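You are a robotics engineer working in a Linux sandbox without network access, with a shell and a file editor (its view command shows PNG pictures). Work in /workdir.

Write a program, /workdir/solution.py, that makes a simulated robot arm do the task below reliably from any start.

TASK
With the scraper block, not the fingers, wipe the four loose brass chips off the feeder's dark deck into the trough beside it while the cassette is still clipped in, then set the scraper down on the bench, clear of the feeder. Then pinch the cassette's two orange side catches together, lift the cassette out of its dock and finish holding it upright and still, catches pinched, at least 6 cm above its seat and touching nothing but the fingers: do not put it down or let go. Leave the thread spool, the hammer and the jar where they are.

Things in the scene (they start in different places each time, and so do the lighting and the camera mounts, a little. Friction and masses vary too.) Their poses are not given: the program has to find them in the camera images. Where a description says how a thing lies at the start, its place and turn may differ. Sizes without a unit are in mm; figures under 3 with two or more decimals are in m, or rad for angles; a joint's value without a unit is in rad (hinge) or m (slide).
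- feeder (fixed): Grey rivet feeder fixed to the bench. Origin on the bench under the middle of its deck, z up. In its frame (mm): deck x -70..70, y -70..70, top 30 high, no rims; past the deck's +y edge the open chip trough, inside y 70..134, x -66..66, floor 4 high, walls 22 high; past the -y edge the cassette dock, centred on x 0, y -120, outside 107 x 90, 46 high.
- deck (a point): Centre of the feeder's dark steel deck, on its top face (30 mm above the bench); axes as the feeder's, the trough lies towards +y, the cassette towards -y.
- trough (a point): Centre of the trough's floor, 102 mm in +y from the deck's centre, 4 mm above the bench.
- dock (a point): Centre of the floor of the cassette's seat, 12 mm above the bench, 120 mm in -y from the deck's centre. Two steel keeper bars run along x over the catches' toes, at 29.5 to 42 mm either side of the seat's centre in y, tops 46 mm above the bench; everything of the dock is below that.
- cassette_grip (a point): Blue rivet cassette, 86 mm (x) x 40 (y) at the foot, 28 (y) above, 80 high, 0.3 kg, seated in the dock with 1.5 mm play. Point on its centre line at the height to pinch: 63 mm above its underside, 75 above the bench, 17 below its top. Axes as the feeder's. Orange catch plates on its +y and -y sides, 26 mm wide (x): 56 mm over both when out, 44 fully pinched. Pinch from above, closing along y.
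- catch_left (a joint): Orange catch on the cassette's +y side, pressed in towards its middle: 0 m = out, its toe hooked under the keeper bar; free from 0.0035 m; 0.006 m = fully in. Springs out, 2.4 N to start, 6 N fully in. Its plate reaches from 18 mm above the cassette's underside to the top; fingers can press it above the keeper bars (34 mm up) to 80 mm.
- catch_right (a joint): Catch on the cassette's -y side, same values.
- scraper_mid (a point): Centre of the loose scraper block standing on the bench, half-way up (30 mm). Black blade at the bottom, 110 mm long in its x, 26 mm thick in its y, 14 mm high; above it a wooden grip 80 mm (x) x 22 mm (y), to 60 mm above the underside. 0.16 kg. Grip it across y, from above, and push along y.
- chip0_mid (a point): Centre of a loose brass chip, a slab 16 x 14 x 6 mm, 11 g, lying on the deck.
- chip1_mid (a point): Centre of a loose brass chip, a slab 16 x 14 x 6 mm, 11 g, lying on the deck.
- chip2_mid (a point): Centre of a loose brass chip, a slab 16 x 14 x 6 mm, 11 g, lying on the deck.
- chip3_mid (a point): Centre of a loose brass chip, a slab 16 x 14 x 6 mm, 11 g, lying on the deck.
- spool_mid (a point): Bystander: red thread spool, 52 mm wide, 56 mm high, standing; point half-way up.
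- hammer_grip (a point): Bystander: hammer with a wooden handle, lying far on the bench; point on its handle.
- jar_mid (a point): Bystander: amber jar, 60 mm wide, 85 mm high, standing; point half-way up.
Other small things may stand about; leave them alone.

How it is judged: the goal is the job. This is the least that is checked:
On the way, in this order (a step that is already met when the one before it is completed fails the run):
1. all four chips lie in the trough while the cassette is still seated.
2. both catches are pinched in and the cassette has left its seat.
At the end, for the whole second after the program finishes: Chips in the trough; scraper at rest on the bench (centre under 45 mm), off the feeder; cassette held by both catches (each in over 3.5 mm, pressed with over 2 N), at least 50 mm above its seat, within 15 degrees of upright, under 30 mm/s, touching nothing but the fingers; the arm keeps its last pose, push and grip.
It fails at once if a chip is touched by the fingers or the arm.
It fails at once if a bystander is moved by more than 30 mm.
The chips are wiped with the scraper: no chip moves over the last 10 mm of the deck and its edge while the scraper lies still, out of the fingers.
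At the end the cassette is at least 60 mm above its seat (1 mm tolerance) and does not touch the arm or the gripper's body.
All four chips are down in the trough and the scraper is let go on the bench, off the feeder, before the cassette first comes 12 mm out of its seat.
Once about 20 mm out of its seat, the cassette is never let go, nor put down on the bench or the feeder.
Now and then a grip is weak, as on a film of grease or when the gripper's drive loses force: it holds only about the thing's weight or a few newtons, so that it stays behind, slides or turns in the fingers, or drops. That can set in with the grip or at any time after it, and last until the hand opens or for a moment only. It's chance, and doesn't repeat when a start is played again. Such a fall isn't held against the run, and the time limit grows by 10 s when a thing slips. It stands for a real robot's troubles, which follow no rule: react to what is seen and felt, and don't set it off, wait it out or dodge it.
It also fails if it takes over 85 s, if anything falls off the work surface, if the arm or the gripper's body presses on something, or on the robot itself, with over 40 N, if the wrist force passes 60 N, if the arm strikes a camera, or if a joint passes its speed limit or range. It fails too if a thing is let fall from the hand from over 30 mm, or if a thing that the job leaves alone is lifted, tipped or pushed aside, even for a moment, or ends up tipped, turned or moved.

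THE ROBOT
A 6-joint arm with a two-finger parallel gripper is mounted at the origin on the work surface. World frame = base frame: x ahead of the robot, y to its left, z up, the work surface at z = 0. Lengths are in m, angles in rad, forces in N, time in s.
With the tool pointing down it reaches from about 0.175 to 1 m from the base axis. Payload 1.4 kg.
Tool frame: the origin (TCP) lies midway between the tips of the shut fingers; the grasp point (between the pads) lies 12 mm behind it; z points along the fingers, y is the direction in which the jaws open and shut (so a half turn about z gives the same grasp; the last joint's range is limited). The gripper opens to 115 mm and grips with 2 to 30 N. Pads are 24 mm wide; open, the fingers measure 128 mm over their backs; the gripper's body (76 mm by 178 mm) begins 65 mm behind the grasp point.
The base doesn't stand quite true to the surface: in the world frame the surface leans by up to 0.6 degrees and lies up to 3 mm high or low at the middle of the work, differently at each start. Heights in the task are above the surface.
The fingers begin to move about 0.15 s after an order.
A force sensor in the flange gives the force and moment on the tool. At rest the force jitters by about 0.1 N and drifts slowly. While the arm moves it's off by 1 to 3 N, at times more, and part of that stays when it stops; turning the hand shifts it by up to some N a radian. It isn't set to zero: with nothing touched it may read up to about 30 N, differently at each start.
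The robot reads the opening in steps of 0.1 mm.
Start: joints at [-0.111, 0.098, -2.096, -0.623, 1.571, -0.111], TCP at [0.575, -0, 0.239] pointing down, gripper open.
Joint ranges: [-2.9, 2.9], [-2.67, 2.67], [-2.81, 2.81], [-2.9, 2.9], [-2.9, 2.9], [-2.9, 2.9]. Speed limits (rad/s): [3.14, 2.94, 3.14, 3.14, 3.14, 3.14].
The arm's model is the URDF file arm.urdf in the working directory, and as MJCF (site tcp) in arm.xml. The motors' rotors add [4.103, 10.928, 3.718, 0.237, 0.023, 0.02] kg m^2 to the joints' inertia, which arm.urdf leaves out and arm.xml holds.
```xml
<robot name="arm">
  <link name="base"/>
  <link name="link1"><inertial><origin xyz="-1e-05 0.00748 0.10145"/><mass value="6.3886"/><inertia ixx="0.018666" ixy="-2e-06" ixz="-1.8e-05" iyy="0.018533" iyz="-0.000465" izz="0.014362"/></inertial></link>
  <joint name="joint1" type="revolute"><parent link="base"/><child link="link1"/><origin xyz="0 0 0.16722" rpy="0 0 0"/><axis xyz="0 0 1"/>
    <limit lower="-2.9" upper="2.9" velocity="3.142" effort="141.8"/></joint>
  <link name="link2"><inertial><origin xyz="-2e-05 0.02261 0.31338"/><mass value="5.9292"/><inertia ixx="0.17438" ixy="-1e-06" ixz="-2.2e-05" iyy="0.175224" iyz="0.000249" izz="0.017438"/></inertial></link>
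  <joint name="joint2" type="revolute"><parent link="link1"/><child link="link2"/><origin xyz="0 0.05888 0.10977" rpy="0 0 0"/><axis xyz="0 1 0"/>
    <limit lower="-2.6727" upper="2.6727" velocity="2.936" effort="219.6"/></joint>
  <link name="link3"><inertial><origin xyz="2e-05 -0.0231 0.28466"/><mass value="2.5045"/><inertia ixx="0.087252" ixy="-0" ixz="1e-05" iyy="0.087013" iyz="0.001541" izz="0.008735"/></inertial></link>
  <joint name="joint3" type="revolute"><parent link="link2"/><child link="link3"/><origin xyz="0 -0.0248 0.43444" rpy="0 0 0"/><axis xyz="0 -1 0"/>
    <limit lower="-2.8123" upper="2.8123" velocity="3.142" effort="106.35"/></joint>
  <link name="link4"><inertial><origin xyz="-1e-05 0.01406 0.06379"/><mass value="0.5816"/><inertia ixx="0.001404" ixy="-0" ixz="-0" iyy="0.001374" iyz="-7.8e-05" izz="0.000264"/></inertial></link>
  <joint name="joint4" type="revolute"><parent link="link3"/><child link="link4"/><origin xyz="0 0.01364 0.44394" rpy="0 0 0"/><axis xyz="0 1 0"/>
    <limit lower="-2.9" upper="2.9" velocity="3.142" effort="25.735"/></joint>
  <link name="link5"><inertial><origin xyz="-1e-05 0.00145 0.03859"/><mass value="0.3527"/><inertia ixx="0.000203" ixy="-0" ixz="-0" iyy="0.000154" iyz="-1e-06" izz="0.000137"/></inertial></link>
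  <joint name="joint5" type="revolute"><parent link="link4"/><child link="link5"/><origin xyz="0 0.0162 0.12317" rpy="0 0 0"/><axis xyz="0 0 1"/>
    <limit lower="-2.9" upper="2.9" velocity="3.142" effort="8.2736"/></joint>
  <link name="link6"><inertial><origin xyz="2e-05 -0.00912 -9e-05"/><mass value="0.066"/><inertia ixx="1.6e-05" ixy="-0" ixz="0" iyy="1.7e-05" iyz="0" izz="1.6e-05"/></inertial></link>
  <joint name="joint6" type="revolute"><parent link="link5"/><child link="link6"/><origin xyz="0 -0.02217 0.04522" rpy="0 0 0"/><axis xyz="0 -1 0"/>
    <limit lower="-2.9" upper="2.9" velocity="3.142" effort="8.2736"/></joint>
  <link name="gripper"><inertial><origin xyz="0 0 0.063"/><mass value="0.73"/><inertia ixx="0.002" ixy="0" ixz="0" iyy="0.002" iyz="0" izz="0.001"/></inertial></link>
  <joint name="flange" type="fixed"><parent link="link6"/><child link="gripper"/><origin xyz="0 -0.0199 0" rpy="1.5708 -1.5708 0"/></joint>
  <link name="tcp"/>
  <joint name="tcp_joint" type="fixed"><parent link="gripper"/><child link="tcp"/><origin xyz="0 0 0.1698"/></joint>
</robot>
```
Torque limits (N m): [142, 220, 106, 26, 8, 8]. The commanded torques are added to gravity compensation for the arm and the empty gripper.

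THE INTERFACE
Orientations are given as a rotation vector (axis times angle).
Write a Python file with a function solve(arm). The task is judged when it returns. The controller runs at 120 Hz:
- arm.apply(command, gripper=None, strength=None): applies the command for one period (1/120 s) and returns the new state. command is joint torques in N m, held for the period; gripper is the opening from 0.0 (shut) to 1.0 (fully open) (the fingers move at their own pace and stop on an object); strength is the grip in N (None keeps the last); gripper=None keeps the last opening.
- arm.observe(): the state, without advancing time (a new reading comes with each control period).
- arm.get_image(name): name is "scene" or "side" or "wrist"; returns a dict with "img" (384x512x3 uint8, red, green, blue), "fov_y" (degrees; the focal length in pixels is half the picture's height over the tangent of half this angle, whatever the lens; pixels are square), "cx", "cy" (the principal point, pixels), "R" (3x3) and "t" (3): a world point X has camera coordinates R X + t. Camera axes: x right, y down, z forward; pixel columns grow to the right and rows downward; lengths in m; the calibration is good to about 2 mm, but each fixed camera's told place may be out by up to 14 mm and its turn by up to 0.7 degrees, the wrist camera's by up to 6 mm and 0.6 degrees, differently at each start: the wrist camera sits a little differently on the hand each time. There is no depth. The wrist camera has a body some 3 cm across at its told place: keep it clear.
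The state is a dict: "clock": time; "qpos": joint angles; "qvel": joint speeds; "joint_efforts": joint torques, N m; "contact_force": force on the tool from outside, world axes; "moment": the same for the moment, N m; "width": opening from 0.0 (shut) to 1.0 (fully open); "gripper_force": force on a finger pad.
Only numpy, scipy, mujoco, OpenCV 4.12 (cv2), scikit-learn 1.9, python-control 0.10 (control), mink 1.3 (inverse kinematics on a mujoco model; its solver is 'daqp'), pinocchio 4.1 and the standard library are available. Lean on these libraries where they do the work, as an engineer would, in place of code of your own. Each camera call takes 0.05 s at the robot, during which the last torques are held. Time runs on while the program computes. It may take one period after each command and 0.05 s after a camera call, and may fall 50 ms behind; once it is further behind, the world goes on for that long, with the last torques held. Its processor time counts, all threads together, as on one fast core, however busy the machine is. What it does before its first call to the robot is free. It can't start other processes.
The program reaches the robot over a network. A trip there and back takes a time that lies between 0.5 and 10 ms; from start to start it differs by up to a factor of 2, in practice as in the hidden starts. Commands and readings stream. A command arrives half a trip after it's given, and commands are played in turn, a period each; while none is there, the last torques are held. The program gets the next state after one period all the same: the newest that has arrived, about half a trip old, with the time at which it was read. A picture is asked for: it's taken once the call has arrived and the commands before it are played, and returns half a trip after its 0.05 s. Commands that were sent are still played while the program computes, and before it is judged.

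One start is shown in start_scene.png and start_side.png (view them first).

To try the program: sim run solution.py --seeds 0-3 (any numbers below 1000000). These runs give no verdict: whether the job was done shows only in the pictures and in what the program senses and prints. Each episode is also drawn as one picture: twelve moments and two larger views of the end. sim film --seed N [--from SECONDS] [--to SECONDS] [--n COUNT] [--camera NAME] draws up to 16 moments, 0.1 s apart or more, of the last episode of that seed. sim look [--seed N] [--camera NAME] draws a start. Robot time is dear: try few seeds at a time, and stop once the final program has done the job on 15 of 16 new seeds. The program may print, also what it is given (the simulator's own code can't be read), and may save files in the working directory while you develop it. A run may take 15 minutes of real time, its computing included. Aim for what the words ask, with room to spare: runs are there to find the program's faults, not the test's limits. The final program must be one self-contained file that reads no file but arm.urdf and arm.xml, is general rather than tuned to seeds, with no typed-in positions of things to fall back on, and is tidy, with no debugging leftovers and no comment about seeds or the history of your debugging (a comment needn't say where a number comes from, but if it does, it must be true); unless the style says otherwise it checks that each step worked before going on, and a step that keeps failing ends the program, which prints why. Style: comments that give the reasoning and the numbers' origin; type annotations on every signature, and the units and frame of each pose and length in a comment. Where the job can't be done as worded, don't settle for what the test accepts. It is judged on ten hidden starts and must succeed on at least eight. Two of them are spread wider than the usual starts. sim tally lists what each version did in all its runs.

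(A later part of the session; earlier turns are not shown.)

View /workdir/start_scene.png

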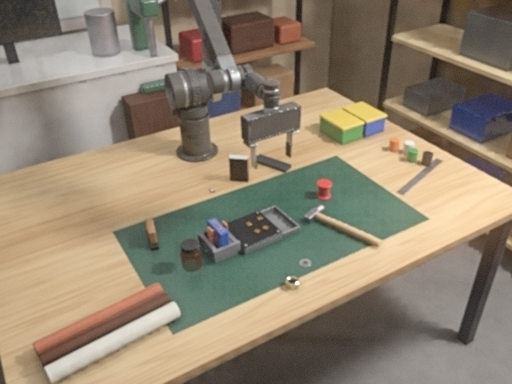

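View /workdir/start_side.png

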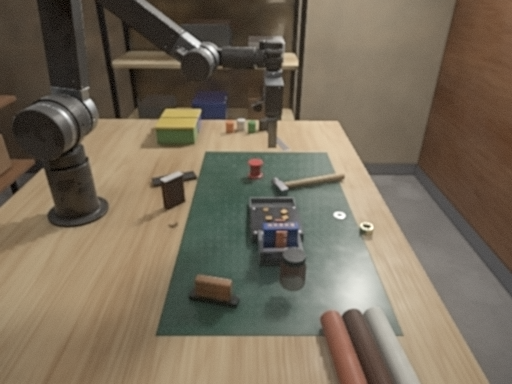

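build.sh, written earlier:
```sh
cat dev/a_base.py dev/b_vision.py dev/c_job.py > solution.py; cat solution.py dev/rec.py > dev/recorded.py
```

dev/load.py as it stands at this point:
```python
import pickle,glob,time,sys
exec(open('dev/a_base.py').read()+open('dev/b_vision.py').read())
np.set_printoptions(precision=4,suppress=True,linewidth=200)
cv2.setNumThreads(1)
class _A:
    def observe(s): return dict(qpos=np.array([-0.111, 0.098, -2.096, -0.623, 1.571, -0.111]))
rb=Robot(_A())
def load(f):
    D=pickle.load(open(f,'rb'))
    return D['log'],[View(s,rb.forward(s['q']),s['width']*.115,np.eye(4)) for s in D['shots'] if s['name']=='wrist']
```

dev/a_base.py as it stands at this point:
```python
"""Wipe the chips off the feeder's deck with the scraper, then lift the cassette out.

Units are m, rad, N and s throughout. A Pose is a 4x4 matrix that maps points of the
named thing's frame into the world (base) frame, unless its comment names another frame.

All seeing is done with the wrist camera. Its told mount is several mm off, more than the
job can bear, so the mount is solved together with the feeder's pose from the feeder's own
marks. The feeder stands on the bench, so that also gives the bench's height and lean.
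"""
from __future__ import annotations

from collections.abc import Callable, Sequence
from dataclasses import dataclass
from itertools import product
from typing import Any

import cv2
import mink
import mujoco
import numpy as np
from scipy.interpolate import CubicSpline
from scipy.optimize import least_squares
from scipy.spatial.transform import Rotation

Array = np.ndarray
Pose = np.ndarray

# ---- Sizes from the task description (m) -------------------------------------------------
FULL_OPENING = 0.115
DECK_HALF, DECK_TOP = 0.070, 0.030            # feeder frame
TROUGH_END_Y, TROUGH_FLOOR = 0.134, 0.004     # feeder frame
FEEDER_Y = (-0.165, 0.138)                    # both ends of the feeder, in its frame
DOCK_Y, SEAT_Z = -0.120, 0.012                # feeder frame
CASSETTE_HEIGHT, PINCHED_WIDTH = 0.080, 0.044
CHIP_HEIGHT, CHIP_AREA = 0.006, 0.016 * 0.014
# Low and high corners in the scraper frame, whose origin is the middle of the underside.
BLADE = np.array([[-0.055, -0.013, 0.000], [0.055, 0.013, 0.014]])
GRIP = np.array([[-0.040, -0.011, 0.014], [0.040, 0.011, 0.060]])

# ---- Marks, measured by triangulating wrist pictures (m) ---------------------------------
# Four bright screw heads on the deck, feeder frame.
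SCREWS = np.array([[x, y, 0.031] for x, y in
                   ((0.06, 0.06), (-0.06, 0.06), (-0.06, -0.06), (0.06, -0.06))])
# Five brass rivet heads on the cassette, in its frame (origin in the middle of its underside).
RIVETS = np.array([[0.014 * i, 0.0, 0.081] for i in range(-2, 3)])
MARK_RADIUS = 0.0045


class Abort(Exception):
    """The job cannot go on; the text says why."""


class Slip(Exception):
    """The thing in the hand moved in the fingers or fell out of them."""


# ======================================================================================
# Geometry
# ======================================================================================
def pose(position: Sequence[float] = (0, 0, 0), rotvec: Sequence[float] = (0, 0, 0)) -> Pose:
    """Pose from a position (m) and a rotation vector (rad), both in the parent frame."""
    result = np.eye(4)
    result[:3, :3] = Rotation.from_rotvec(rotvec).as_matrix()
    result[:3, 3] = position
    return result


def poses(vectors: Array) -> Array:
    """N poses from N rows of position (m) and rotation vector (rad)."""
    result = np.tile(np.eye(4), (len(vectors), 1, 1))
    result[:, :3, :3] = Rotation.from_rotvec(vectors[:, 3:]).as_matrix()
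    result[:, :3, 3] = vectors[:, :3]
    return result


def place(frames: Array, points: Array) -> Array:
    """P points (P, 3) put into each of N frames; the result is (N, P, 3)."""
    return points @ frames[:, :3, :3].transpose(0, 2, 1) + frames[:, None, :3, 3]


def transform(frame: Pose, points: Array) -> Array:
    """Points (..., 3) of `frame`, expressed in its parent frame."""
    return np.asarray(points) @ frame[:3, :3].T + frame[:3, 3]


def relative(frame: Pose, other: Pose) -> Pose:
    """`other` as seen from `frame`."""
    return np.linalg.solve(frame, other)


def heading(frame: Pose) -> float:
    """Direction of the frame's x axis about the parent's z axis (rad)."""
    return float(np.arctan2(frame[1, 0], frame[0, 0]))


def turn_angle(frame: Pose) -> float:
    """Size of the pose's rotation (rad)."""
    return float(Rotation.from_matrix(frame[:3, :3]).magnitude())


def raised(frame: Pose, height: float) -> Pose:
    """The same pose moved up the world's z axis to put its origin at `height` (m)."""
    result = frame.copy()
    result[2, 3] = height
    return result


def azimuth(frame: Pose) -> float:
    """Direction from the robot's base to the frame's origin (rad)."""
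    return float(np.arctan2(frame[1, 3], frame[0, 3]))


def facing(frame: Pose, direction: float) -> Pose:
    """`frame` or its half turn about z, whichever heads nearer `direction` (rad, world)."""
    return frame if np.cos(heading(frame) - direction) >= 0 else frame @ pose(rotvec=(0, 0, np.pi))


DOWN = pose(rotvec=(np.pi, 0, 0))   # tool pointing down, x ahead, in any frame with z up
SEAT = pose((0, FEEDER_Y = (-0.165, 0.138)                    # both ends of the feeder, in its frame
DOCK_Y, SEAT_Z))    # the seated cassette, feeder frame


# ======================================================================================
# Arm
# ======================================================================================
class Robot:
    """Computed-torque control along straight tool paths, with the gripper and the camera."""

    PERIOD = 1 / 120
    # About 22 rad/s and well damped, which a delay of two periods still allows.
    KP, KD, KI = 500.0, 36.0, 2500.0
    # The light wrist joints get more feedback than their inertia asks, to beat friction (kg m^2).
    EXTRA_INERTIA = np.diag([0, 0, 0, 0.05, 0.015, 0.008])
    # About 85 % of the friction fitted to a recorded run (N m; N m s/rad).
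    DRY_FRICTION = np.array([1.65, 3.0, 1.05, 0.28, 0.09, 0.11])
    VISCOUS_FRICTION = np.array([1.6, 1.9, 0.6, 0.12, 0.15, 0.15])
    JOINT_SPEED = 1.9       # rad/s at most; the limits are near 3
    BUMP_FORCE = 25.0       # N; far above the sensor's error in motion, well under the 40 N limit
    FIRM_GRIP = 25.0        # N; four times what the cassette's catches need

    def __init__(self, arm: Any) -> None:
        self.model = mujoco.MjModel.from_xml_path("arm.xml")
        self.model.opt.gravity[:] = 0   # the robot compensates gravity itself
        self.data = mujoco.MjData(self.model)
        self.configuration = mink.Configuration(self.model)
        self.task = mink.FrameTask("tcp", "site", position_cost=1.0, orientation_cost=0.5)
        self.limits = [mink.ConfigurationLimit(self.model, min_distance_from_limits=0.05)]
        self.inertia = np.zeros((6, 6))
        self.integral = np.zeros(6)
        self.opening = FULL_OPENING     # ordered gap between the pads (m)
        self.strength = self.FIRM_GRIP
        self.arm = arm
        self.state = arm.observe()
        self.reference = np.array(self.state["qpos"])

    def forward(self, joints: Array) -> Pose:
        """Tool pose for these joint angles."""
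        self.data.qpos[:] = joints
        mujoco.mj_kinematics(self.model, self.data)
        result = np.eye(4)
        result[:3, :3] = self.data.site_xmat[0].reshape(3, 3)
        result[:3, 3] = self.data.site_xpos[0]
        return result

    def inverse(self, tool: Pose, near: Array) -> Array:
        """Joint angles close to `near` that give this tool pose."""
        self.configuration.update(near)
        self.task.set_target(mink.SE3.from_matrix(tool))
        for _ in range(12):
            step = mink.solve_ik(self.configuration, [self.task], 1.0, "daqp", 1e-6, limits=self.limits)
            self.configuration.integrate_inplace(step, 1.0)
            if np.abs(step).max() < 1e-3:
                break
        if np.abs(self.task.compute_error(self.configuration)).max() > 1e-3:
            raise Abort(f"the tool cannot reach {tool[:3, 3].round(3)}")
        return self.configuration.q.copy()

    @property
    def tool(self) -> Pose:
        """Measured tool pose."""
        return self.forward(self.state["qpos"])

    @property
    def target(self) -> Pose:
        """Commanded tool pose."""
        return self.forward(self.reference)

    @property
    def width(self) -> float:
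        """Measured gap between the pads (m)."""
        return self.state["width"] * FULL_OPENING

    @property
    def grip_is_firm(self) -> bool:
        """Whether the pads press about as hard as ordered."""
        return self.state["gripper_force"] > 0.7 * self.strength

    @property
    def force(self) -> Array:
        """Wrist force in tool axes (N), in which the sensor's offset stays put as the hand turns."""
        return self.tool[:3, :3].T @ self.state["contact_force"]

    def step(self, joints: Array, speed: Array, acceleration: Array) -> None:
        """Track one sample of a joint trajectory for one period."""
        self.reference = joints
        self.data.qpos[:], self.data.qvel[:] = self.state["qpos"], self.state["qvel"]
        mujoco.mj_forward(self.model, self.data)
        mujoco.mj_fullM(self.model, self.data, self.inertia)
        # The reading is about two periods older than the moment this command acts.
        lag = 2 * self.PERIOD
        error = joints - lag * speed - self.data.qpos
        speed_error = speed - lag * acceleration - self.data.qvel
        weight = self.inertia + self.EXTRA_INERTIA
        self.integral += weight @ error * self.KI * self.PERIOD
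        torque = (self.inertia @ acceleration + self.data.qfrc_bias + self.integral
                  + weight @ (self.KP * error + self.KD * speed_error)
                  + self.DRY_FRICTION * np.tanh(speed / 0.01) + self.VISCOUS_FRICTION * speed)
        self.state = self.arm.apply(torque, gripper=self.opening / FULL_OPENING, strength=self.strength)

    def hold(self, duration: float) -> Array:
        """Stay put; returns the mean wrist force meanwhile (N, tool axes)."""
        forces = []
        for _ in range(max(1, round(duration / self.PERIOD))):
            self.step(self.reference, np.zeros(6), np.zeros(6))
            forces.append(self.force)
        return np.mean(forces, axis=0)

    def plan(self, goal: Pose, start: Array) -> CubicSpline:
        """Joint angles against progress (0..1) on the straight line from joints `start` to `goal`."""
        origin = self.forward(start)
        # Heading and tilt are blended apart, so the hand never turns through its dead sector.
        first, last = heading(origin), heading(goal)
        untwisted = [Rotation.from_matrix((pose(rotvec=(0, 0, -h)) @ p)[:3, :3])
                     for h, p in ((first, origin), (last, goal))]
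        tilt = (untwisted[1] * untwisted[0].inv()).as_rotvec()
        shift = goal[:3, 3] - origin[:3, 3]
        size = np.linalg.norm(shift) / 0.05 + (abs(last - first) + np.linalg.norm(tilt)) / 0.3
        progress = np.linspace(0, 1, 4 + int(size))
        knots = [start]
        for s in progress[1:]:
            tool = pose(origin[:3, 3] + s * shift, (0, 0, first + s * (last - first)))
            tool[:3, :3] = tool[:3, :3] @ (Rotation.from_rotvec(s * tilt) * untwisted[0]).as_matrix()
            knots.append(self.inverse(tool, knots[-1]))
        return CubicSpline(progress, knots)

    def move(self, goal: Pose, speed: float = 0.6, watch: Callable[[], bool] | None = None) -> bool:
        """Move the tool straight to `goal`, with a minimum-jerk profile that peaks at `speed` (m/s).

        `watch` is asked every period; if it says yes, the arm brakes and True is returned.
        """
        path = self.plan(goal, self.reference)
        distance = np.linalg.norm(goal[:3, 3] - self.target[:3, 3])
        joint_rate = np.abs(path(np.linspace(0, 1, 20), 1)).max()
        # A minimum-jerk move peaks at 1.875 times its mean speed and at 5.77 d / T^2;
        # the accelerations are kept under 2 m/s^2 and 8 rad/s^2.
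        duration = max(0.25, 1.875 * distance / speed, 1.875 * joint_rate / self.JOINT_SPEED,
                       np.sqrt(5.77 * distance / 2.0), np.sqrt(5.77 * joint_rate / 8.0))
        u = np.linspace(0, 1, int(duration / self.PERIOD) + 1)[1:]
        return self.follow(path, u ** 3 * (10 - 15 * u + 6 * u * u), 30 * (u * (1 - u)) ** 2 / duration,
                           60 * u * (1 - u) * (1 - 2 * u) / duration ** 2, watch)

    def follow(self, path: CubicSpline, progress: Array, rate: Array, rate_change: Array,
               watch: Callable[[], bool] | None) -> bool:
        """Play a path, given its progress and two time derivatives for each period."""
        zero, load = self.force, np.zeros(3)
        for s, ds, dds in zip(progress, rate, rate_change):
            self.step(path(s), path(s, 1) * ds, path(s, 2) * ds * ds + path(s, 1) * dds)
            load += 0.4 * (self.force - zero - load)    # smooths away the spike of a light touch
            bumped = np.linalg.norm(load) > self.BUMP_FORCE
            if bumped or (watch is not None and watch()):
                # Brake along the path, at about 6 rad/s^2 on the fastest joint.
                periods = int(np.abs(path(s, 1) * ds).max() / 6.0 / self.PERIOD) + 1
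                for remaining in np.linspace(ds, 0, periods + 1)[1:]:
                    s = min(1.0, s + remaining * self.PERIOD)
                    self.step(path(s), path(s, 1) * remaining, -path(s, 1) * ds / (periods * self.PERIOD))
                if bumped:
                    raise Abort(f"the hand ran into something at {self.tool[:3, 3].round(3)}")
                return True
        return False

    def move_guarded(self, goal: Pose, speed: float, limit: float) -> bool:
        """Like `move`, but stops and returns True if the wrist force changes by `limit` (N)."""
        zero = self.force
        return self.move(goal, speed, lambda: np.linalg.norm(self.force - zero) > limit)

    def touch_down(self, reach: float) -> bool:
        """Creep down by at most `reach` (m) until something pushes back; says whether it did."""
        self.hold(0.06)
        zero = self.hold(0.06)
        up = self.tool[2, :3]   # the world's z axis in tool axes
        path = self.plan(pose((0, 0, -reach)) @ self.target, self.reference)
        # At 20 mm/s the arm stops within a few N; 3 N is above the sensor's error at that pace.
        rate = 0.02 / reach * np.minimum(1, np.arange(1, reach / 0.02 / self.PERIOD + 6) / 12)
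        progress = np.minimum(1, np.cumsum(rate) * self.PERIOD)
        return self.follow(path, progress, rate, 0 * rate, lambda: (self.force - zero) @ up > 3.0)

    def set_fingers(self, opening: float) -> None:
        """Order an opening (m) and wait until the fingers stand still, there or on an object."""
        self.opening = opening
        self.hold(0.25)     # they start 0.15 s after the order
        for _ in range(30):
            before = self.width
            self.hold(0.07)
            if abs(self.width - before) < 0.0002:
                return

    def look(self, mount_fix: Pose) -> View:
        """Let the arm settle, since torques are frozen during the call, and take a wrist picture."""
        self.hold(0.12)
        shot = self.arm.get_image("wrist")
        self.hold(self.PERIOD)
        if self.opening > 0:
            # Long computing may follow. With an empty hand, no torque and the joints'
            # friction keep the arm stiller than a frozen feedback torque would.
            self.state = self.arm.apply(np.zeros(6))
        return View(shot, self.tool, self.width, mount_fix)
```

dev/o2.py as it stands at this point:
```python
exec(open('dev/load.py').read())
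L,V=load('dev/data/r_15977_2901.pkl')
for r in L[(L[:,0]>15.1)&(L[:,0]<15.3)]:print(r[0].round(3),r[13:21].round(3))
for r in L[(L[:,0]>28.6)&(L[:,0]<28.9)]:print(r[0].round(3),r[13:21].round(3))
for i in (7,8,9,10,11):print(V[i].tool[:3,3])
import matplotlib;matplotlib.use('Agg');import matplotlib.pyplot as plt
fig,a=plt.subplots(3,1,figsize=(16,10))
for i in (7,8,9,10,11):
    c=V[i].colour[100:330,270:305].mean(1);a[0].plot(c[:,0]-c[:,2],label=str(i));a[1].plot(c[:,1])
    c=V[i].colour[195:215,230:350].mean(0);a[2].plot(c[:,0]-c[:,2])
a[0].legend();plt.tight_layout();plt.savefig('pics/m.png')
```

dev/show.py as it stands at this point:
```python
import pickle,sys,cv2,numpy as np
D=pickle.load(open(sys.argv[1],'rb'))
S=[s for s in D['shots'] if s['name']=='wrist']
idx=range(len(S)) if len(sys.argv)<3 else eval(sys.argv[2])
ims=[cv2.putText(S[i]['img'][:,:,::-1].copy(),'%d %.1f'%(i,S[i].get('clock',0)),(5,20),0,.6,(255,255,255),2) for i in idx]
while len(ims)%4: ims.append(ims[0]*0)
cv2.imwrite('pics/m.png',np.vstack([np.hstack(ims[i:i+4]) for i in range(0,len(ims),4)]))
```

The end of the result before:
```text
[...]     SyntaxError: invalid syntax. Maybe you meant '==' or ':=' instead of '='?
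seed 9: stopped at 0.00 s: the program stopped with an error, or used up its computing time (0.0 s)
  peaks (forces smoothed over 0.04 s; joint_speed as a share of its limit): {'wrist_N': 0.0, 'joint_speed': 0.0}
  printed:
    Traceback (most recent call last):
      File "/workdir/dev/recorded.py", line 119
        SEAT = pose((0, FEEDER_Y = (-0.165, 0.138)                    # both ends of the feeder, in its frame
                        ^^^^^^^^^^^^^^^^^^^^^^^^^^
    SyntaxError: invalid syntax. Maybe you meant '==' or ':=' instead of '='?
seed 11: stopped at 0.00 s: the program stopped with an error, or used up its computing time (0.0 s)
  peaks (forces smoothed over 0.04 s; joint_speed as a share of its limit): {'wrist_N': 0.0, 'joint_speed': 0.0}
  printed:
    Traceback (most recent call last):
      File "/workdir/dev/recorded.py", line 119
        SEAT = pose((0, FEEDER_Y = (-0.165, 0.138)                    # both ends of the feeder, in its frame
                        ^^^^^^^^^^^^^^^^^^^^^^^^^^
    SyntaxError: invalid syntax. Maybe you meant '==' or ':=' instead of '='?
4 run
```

```bash
cd /workdir; python - <<'E'
a=open('dev/a_base.py').read()
a=a.replace('''SEAT = pose((0, FEEDER_Y = (-0.165, 0.138)                    # both ends of the feeder, in its frame
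DOCK_Y''','SEAT = pose((0, DOCK_Y')
open('dev/a_base.py','w').write(a)
E
echo 'python -c "import runpy;runpy.run_path(\"dev/recorded.py\")"' >> dev/build.sh; sh dev/build.sh && sim run dev/recorded.py --seeds 4,8,9,11
```

```text
seed 4: ran (53.16 s, 0.87 s of it while the program computed)
  peaks (forces smoothed over 0.04 s; joint_speed as a share of its limit): {'wrist_N': 7.52, 'joint_speed': 0.59}
  printed:
    feeder: 41 marks agree; camera mount corrected by [-0.8  2.6 -3.7] mm
      6.3 s  feeder at [0.4795 0.1375 0.0028] m, yaw -0.251 rad, with 1090 mm^2 of brass on its deck
      6.3 s  DBG candidates [(0.67, [0.394, -0.449, 0.003]), (0.57, [0.742, 0.183, 0.001]), (0.52, [0.689, 0.194, 0.001]), (0.5, [0.763, 0.165, 0.0]), (0.48, [0.738, -0.474, -0.0]), (0.47, [0.685, 0.181, 0.001])]
      9.2 s  scraper at [ 0.395  -0.4469  0.0025] m, yaw 0.43 rad, match 0.69 DBG [-0.01  0.01  1.  ]
     12.1 s  DBG shift 0.00 25.0
     13.0 s  DBG shift 0.10 25.0
     15.2 s  DBG shift 0.80 25.0
     17.7 s  DBG early -1.8 chips [-0.024 -0.007] [0.035 0.055]
     18.9 s  trouble with the scraper: it slid on the way to the deck
     20.3 s  scraper at [0.4773 0.1055 0.0328] m, yaw -0.25 rad, match 0.73 DBG [-0.01 -0.    1.  ]
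     23.2 s  DBG shift 0.10 25.0
     23.9 s  DBG shift 1.10 25.0
     27.7 s  trouble with the scraper: it slid while being lifted
     29.1 s  scraper at [0.4776 0.106  0.0328] m, yaw -0.25 rad, match 0.75 DBG [-0.01 -0.    1.  ]
     31.9 s  DBG shift 0.00 25.0
     32.6 s  DBG shift 0.00 25.0
     33.1 s  DBG shift 0.10 25.0
     34.2 s  DBG early -0.0 chips [-0.024 -0.007] [0.035 0.055]
     34.4 s  DBG shift 0.00 25.0
     36.9 s  DBG shift 0.10 25.0
     37.6 s  DBG shift 0.10 25.0
     40.0 s  DBG shift 0.90 25.0
     44.4 s  scraper at [ 0.3955 -0.4465  0.0025] m, yaw 0.42 rad, match 0.69 DBG [-0.01  0.01  1.  ]
     46.8 s  brass on the deck: 0 mm^2, in the trough: 616 mm^2
     47.8 s  cassette [-0.1  0.   0. ] mm off its seat
     49.9 s  DBG held [6.4 0.8 4.7] 0.0422 25.0
     50.4 s  DBG held [2.9 0.1 1.4] 0.0421 25.0
     51.5 s  DBG held [2.8 0.1 1.2] 0.0421 25.0
     51.7 s  DBG held [0.9 0.  0.4] 0.0421 25.0
     51.7 s  done: cassette pinched and held 74 mm above its seat
    dev/data/r_16538_5430.pkl
seed 8: ran (30.16 s, 0.72 s of it while the program computed)
  peaks (forces smoothed over 0.04 s; joint_speed as a share of its limit): {'wrist_N': 6.15, 'joint_speed': 0.45}
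  printed:
    feeder: 47 marks agree; camera mount corrected by [ 1.8 -0.9  0.7] mm
      5.9 s  feeder at [4.908e-01 1.540e-02 4.000e-04] m, yaw 0.173 rad, with 1192 mm^2 of brass on its deck
      5.9 s  DBG candidates [(0.69, [0.49, -0.317, 0.0]), (0.67, [0.491, -0.319, 0.0]), (0.58, [0.747, 0.091, -0.001]), (0.57, [0.759, 0.082, -0.001]), (0.54, [0.705, 0.107, -0.0]), (0.53, [0.701, 0.104, -0.0])]
      7.9 s  scraper at [ 0.4902 -0.3169  0.0005] m, yaw 0.04 rad, match 0.73 DBG [-0. -0.  1.]
     10.8 s  DBG shift 0.30 25.0
     11.7 s  DBG shift 0.00 25.0
     13.0 s  DBG shift 0.20 25.0
     14.1 s  DBG early -0.3 chips [-0.036 -0.013] [0.039 0.05 ]
     14.3 s  DBG shift 0.10 25.0
     16.9 s  DBG shift 0.10 25.0
     17.6 s  DBG shift 0.30 25.0
     19.1 s  DBG shift 0.00 25.0
     22.3 s  scraper at [ 0.4904 -0.3169  0.0005] m, yaw 0.04 rad, match 0.74 DBG [-0. -0.  1.]
     23.8 s  brass on the deck: 0 mm^2, in the trough: 646 mm^2
     24.8 s  cassette [ 0.  -0.1  0. ] mm off its seat
     26.9 s  DBG held [6.9 0.4 4.6] 0.0422 25.0
     27.4 s  DBG held [2.3 0.1 1. ] 0.0421 25.0
     28.5 s  DBG held [2.6 0.1 1.2] 0.0421 25.0
     28.7 s  DBG held [1.3 0.  0.6] 0.0421 25.0
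     28.7 s  done: cassette pinched and held 74 mm above its seat
    dev/data/r_16503_5428.pkl
seed 9: ran (30.16 s, 0.88 s of it while the program computed)
  peaks (forces smoothed over 0.04 s; joint_speed as a share of its limit): {'wrist_N': 6.03, 'joint_speed': 0.44}
  printed:
    feeder: 47 marks agree; camera mount corrected by [-2.7 -0.5  1.6] mm
      5.8 s  feeder at [ 4.978e-01 -6.850e-02  4.000e-04] m, yaw 0.167 rad, with 1115 mm^2 of brass on its deck
      5.8 s  DBG candidates [(0.65, [0.555, -0.397, 0.001]), (0.55, [0.722, -0.473, -0.0]), (0.54, [0.783, 0.189, -0.002]), (0.51, [0.654, 0.187, -0.001]), (0.5, [0.754, 0.183, -0.002]), (0.48, [0.654, 0.197, -0.001])]
      8.0 s  scraper at [ 0.5543 -0.3972  0.0009] m, yaw 0.17 rad, match 0.67 DBG [-0.01 -0.    1.  ]
     10.8 s  DBG shift 0.20 25.0
     11.7 s  DBG shift 0.20 25.0
     13.0 s  DBG shift 0.50 25.0
     14.1 s  DBG early -0.6 chips [-0.037 -0.01 ] [0.027 0.053]
     14.3 s  DBG shift 0.00 25.0
     16.9 s  DBG shift 0.00 25.0
     17.6 s  DBG shift 0.10 25.0
     19.1 s  DBG shift 0.10 25.0
     22.4 s  scraper at [ 0.5544 -0.397   0.0009] m, yaw 0.16 rad, match 0.68 DBG [-0.01 -0.    1.  ]
     23.9 s  brass on the deck: 0 mm^2, in the trough: 789 mm^2
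     24.8 s  cassette [-0.3 -0.2  0. ] mm off its seat
     26.9 s  DBG held [4.7 0.3 3.7] 0.0422 25.0
     27.4 s  DBG held [2.1 0.2 1. ] 0.0421 25.0
     28.5 s  DBG held [1.9 0.  1. ] 0.0421 25.0
     28.7 s  DBG held [0.7 0.1 0.3] 0.0421 25.0
     28.7 s  done: cassette pinched and held 73 mm above its seat
    dev/data/r_16499_5429.pkl
seed 11: ran (39.4 s, 0.71 s of it while the program computed)
  peaks (forces smoothed over 0.04 s; joint_speed as a share of its limit): {'wrist_N': 7.59, 'joint_speed': 0.55}
  printed:
    feeder: 43 marks agree; camera mount corrected by [-1.1 -3.6 -3.2] mm
      6.2 s  feeder at [ 0.4794  0.0711 -0.0029] m, yaw -0.282 rad, with 1147 mm^2 of brass on its deck
      6.2 s  DBG candidates [(0.74, [0.412, 0.299, -0.003]), (0.52, [0.698, 0.162, -0.003]), (0.5, [0.786, 0.171, -0.002]), (0.5, [0.736, -0.472, -0.002]), (0.5, [0.691, 0.174, -0.003]), (0.49, [0.297, 0.038, -0.003])]
      7.7 s  scraper at [ 0.4138  0.2982 -0.0031] m, yaw 0.04 rad, match 0.76 DBG [ 0. -0.  1.]
     10.6 s  DBG shift 0.10 25.0
     11.5 s  DBG shift 0.20 25.0
     12.7 s  DBG shift 1.40 25.0
     15.0 s  DBG early 0.8 chips [-0.027 -0.013] [0.039 0.048]
     16.3 s  trouble with the scraper: it slid on the way to the deck
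     17.7 s  scraper at [0.4741 0.0336 0.0271] m, yaw -0.30 rad, match 0.77 DBG [ 0. -0.  1.]
     20.6 s  DBG shift 0.10 24.9
     21.3 s  DBG shift 0.20 24.9
     21.7 s  DBG shift 0.10 24.9
     22.9 s  DBG early -0.1 chips [-0.027 -0.013] [0.039 0.048]
     23.1 s  DBG shift 0.10 24.9
     25.7 s  DBG shift 0.10 25.0
     26.4 s  DBG shift 0.20 25.0
     27.4 s  DBG shift 1.40 25.0
     32.0 s  scraper at [ 0.4153  0.2993 -0.0031] m, yaw 0.04 rad, match 0.76 DBG [ 0. -0.  1.]
     32.9 s  brass on the deck: 0 mm^2, in the trough: 838 mm^2
     33.8 s  cassette [-0.2 -0.2  0. ] mm off its seat
     35.9 s  DBG held [6.  0.3 4.1] 0.0422 25.0
     36.4 s  DBG held [2.8 0.1 1.3] 0.0421 25.0
     37.6 s  DBG held [3.  0.1 1.5] 0.0421 25.0
     37.8 s  DBG held [ 1.4 -0.   0.7] 0.0421 25.0
     37.9 s  DBG held [0.8 0.1 0.4] 0.0421 25.0
     37.9 s  done: cassette pinched and held 75 mm above its seat
    dev/data/r_16518_5432.pkl
seed 4 drawn, picture: /workdir/pics/film_11_4.png
seed 8 drawn, picture: /workdir/pics/film_11_8.png
seed 9 drawn, picture: /workdir/pics/film_11_9.png
seed 11 drawn, picture: /workdir/pics/film_11_11.png
4 run
```

```bash
cd /workdir; cat > dev/o3.py <<'E'
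exec(open('dev/load.py').read())
import matplotlib;matplotlib.use('Agg');import matplotlib.pyplot as plt
fig,a=plt.subplots(4,2,figsize=(18,11));rows=[]
for k,f in enumerate(['r_16538_5430','r_16518_5432']):
    D=pickle.load(open(f'dev/data/{f}.pkl','rb'));L=D['log'];r=[]
    print(f,[round(t,2) for t in L[(L[:,20]>1)&(L[:,20]<22)&(L[:,19]<.2),0]])
    for s in D['shots']:
        if abs(s['width']-.19)<.01:
            c=np.log(s['img'].astype(float)+10)[110:220,245:275].mean(1);a[0,k].plot(c[:,0]-c[:,2],label='%.1f'%s['clock']);a[1,k].plot(c[:,0]-c[:,1]);a[2,k].plot(c[:,1])
            c=s['img'].astype(float)[110:220,245:275].mean(1);a[3,k].plot(c[:,0]-c[:,2])
            r.append(cv2.putText(cv2.resize(s['img'][100:260,205:315,::-1],None,fx=1.5,fy=1.5),'%.1f'%s['clock'],(5,20),0,.6,(255,255,255),2))
    a[0,k].legend();rows.append(np.hstack((r+[r[0]*0]*12)[:12]))
plt.tight_layout();plt.savefig('pics/m.png');cv2.imwrite('pics/m2.png',np.vstack(rows))
E
python dev/o3.py
```

View /workdir/pics/m.png

View /workdir/pics/m2.png

```text
r_16538_5430 [11.38, 17.84, 22.47, 23.42, 23.43, 23.43, 23.44, 23.45, 23.46, 23.47, 23.48, 23.48, 25.98, 25.98, 25.99, 26.0, 26.01, 26.02, 26.02, 26.03, 26.04, 26.05, 26.06, 26.07, 26.07, 26.08, 26.09, 26.1, 26.11, 26.12, 26.12, 26.13, 26.14, 26.15, 26.16, 26.17, 26.18, 26.18, 26.19, 26.2, 26.21, 26.22, 26.23, 26.23, 26.24, 26.25, 26.26, 26.27, 26.27, 26.28, 26.29, 26.3, 26.31, 26.32, 26.32, 26.33, 26.34, 26.35, 26.36, 26.37, 26.38, 26.38, 26.39, 26.4, 26.41, 26.42, 26.43, 26.43, 26.44, 26.45, 26.46, 26.47, 31.23]
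r_16518_5432 [9.88, 19.86]
```

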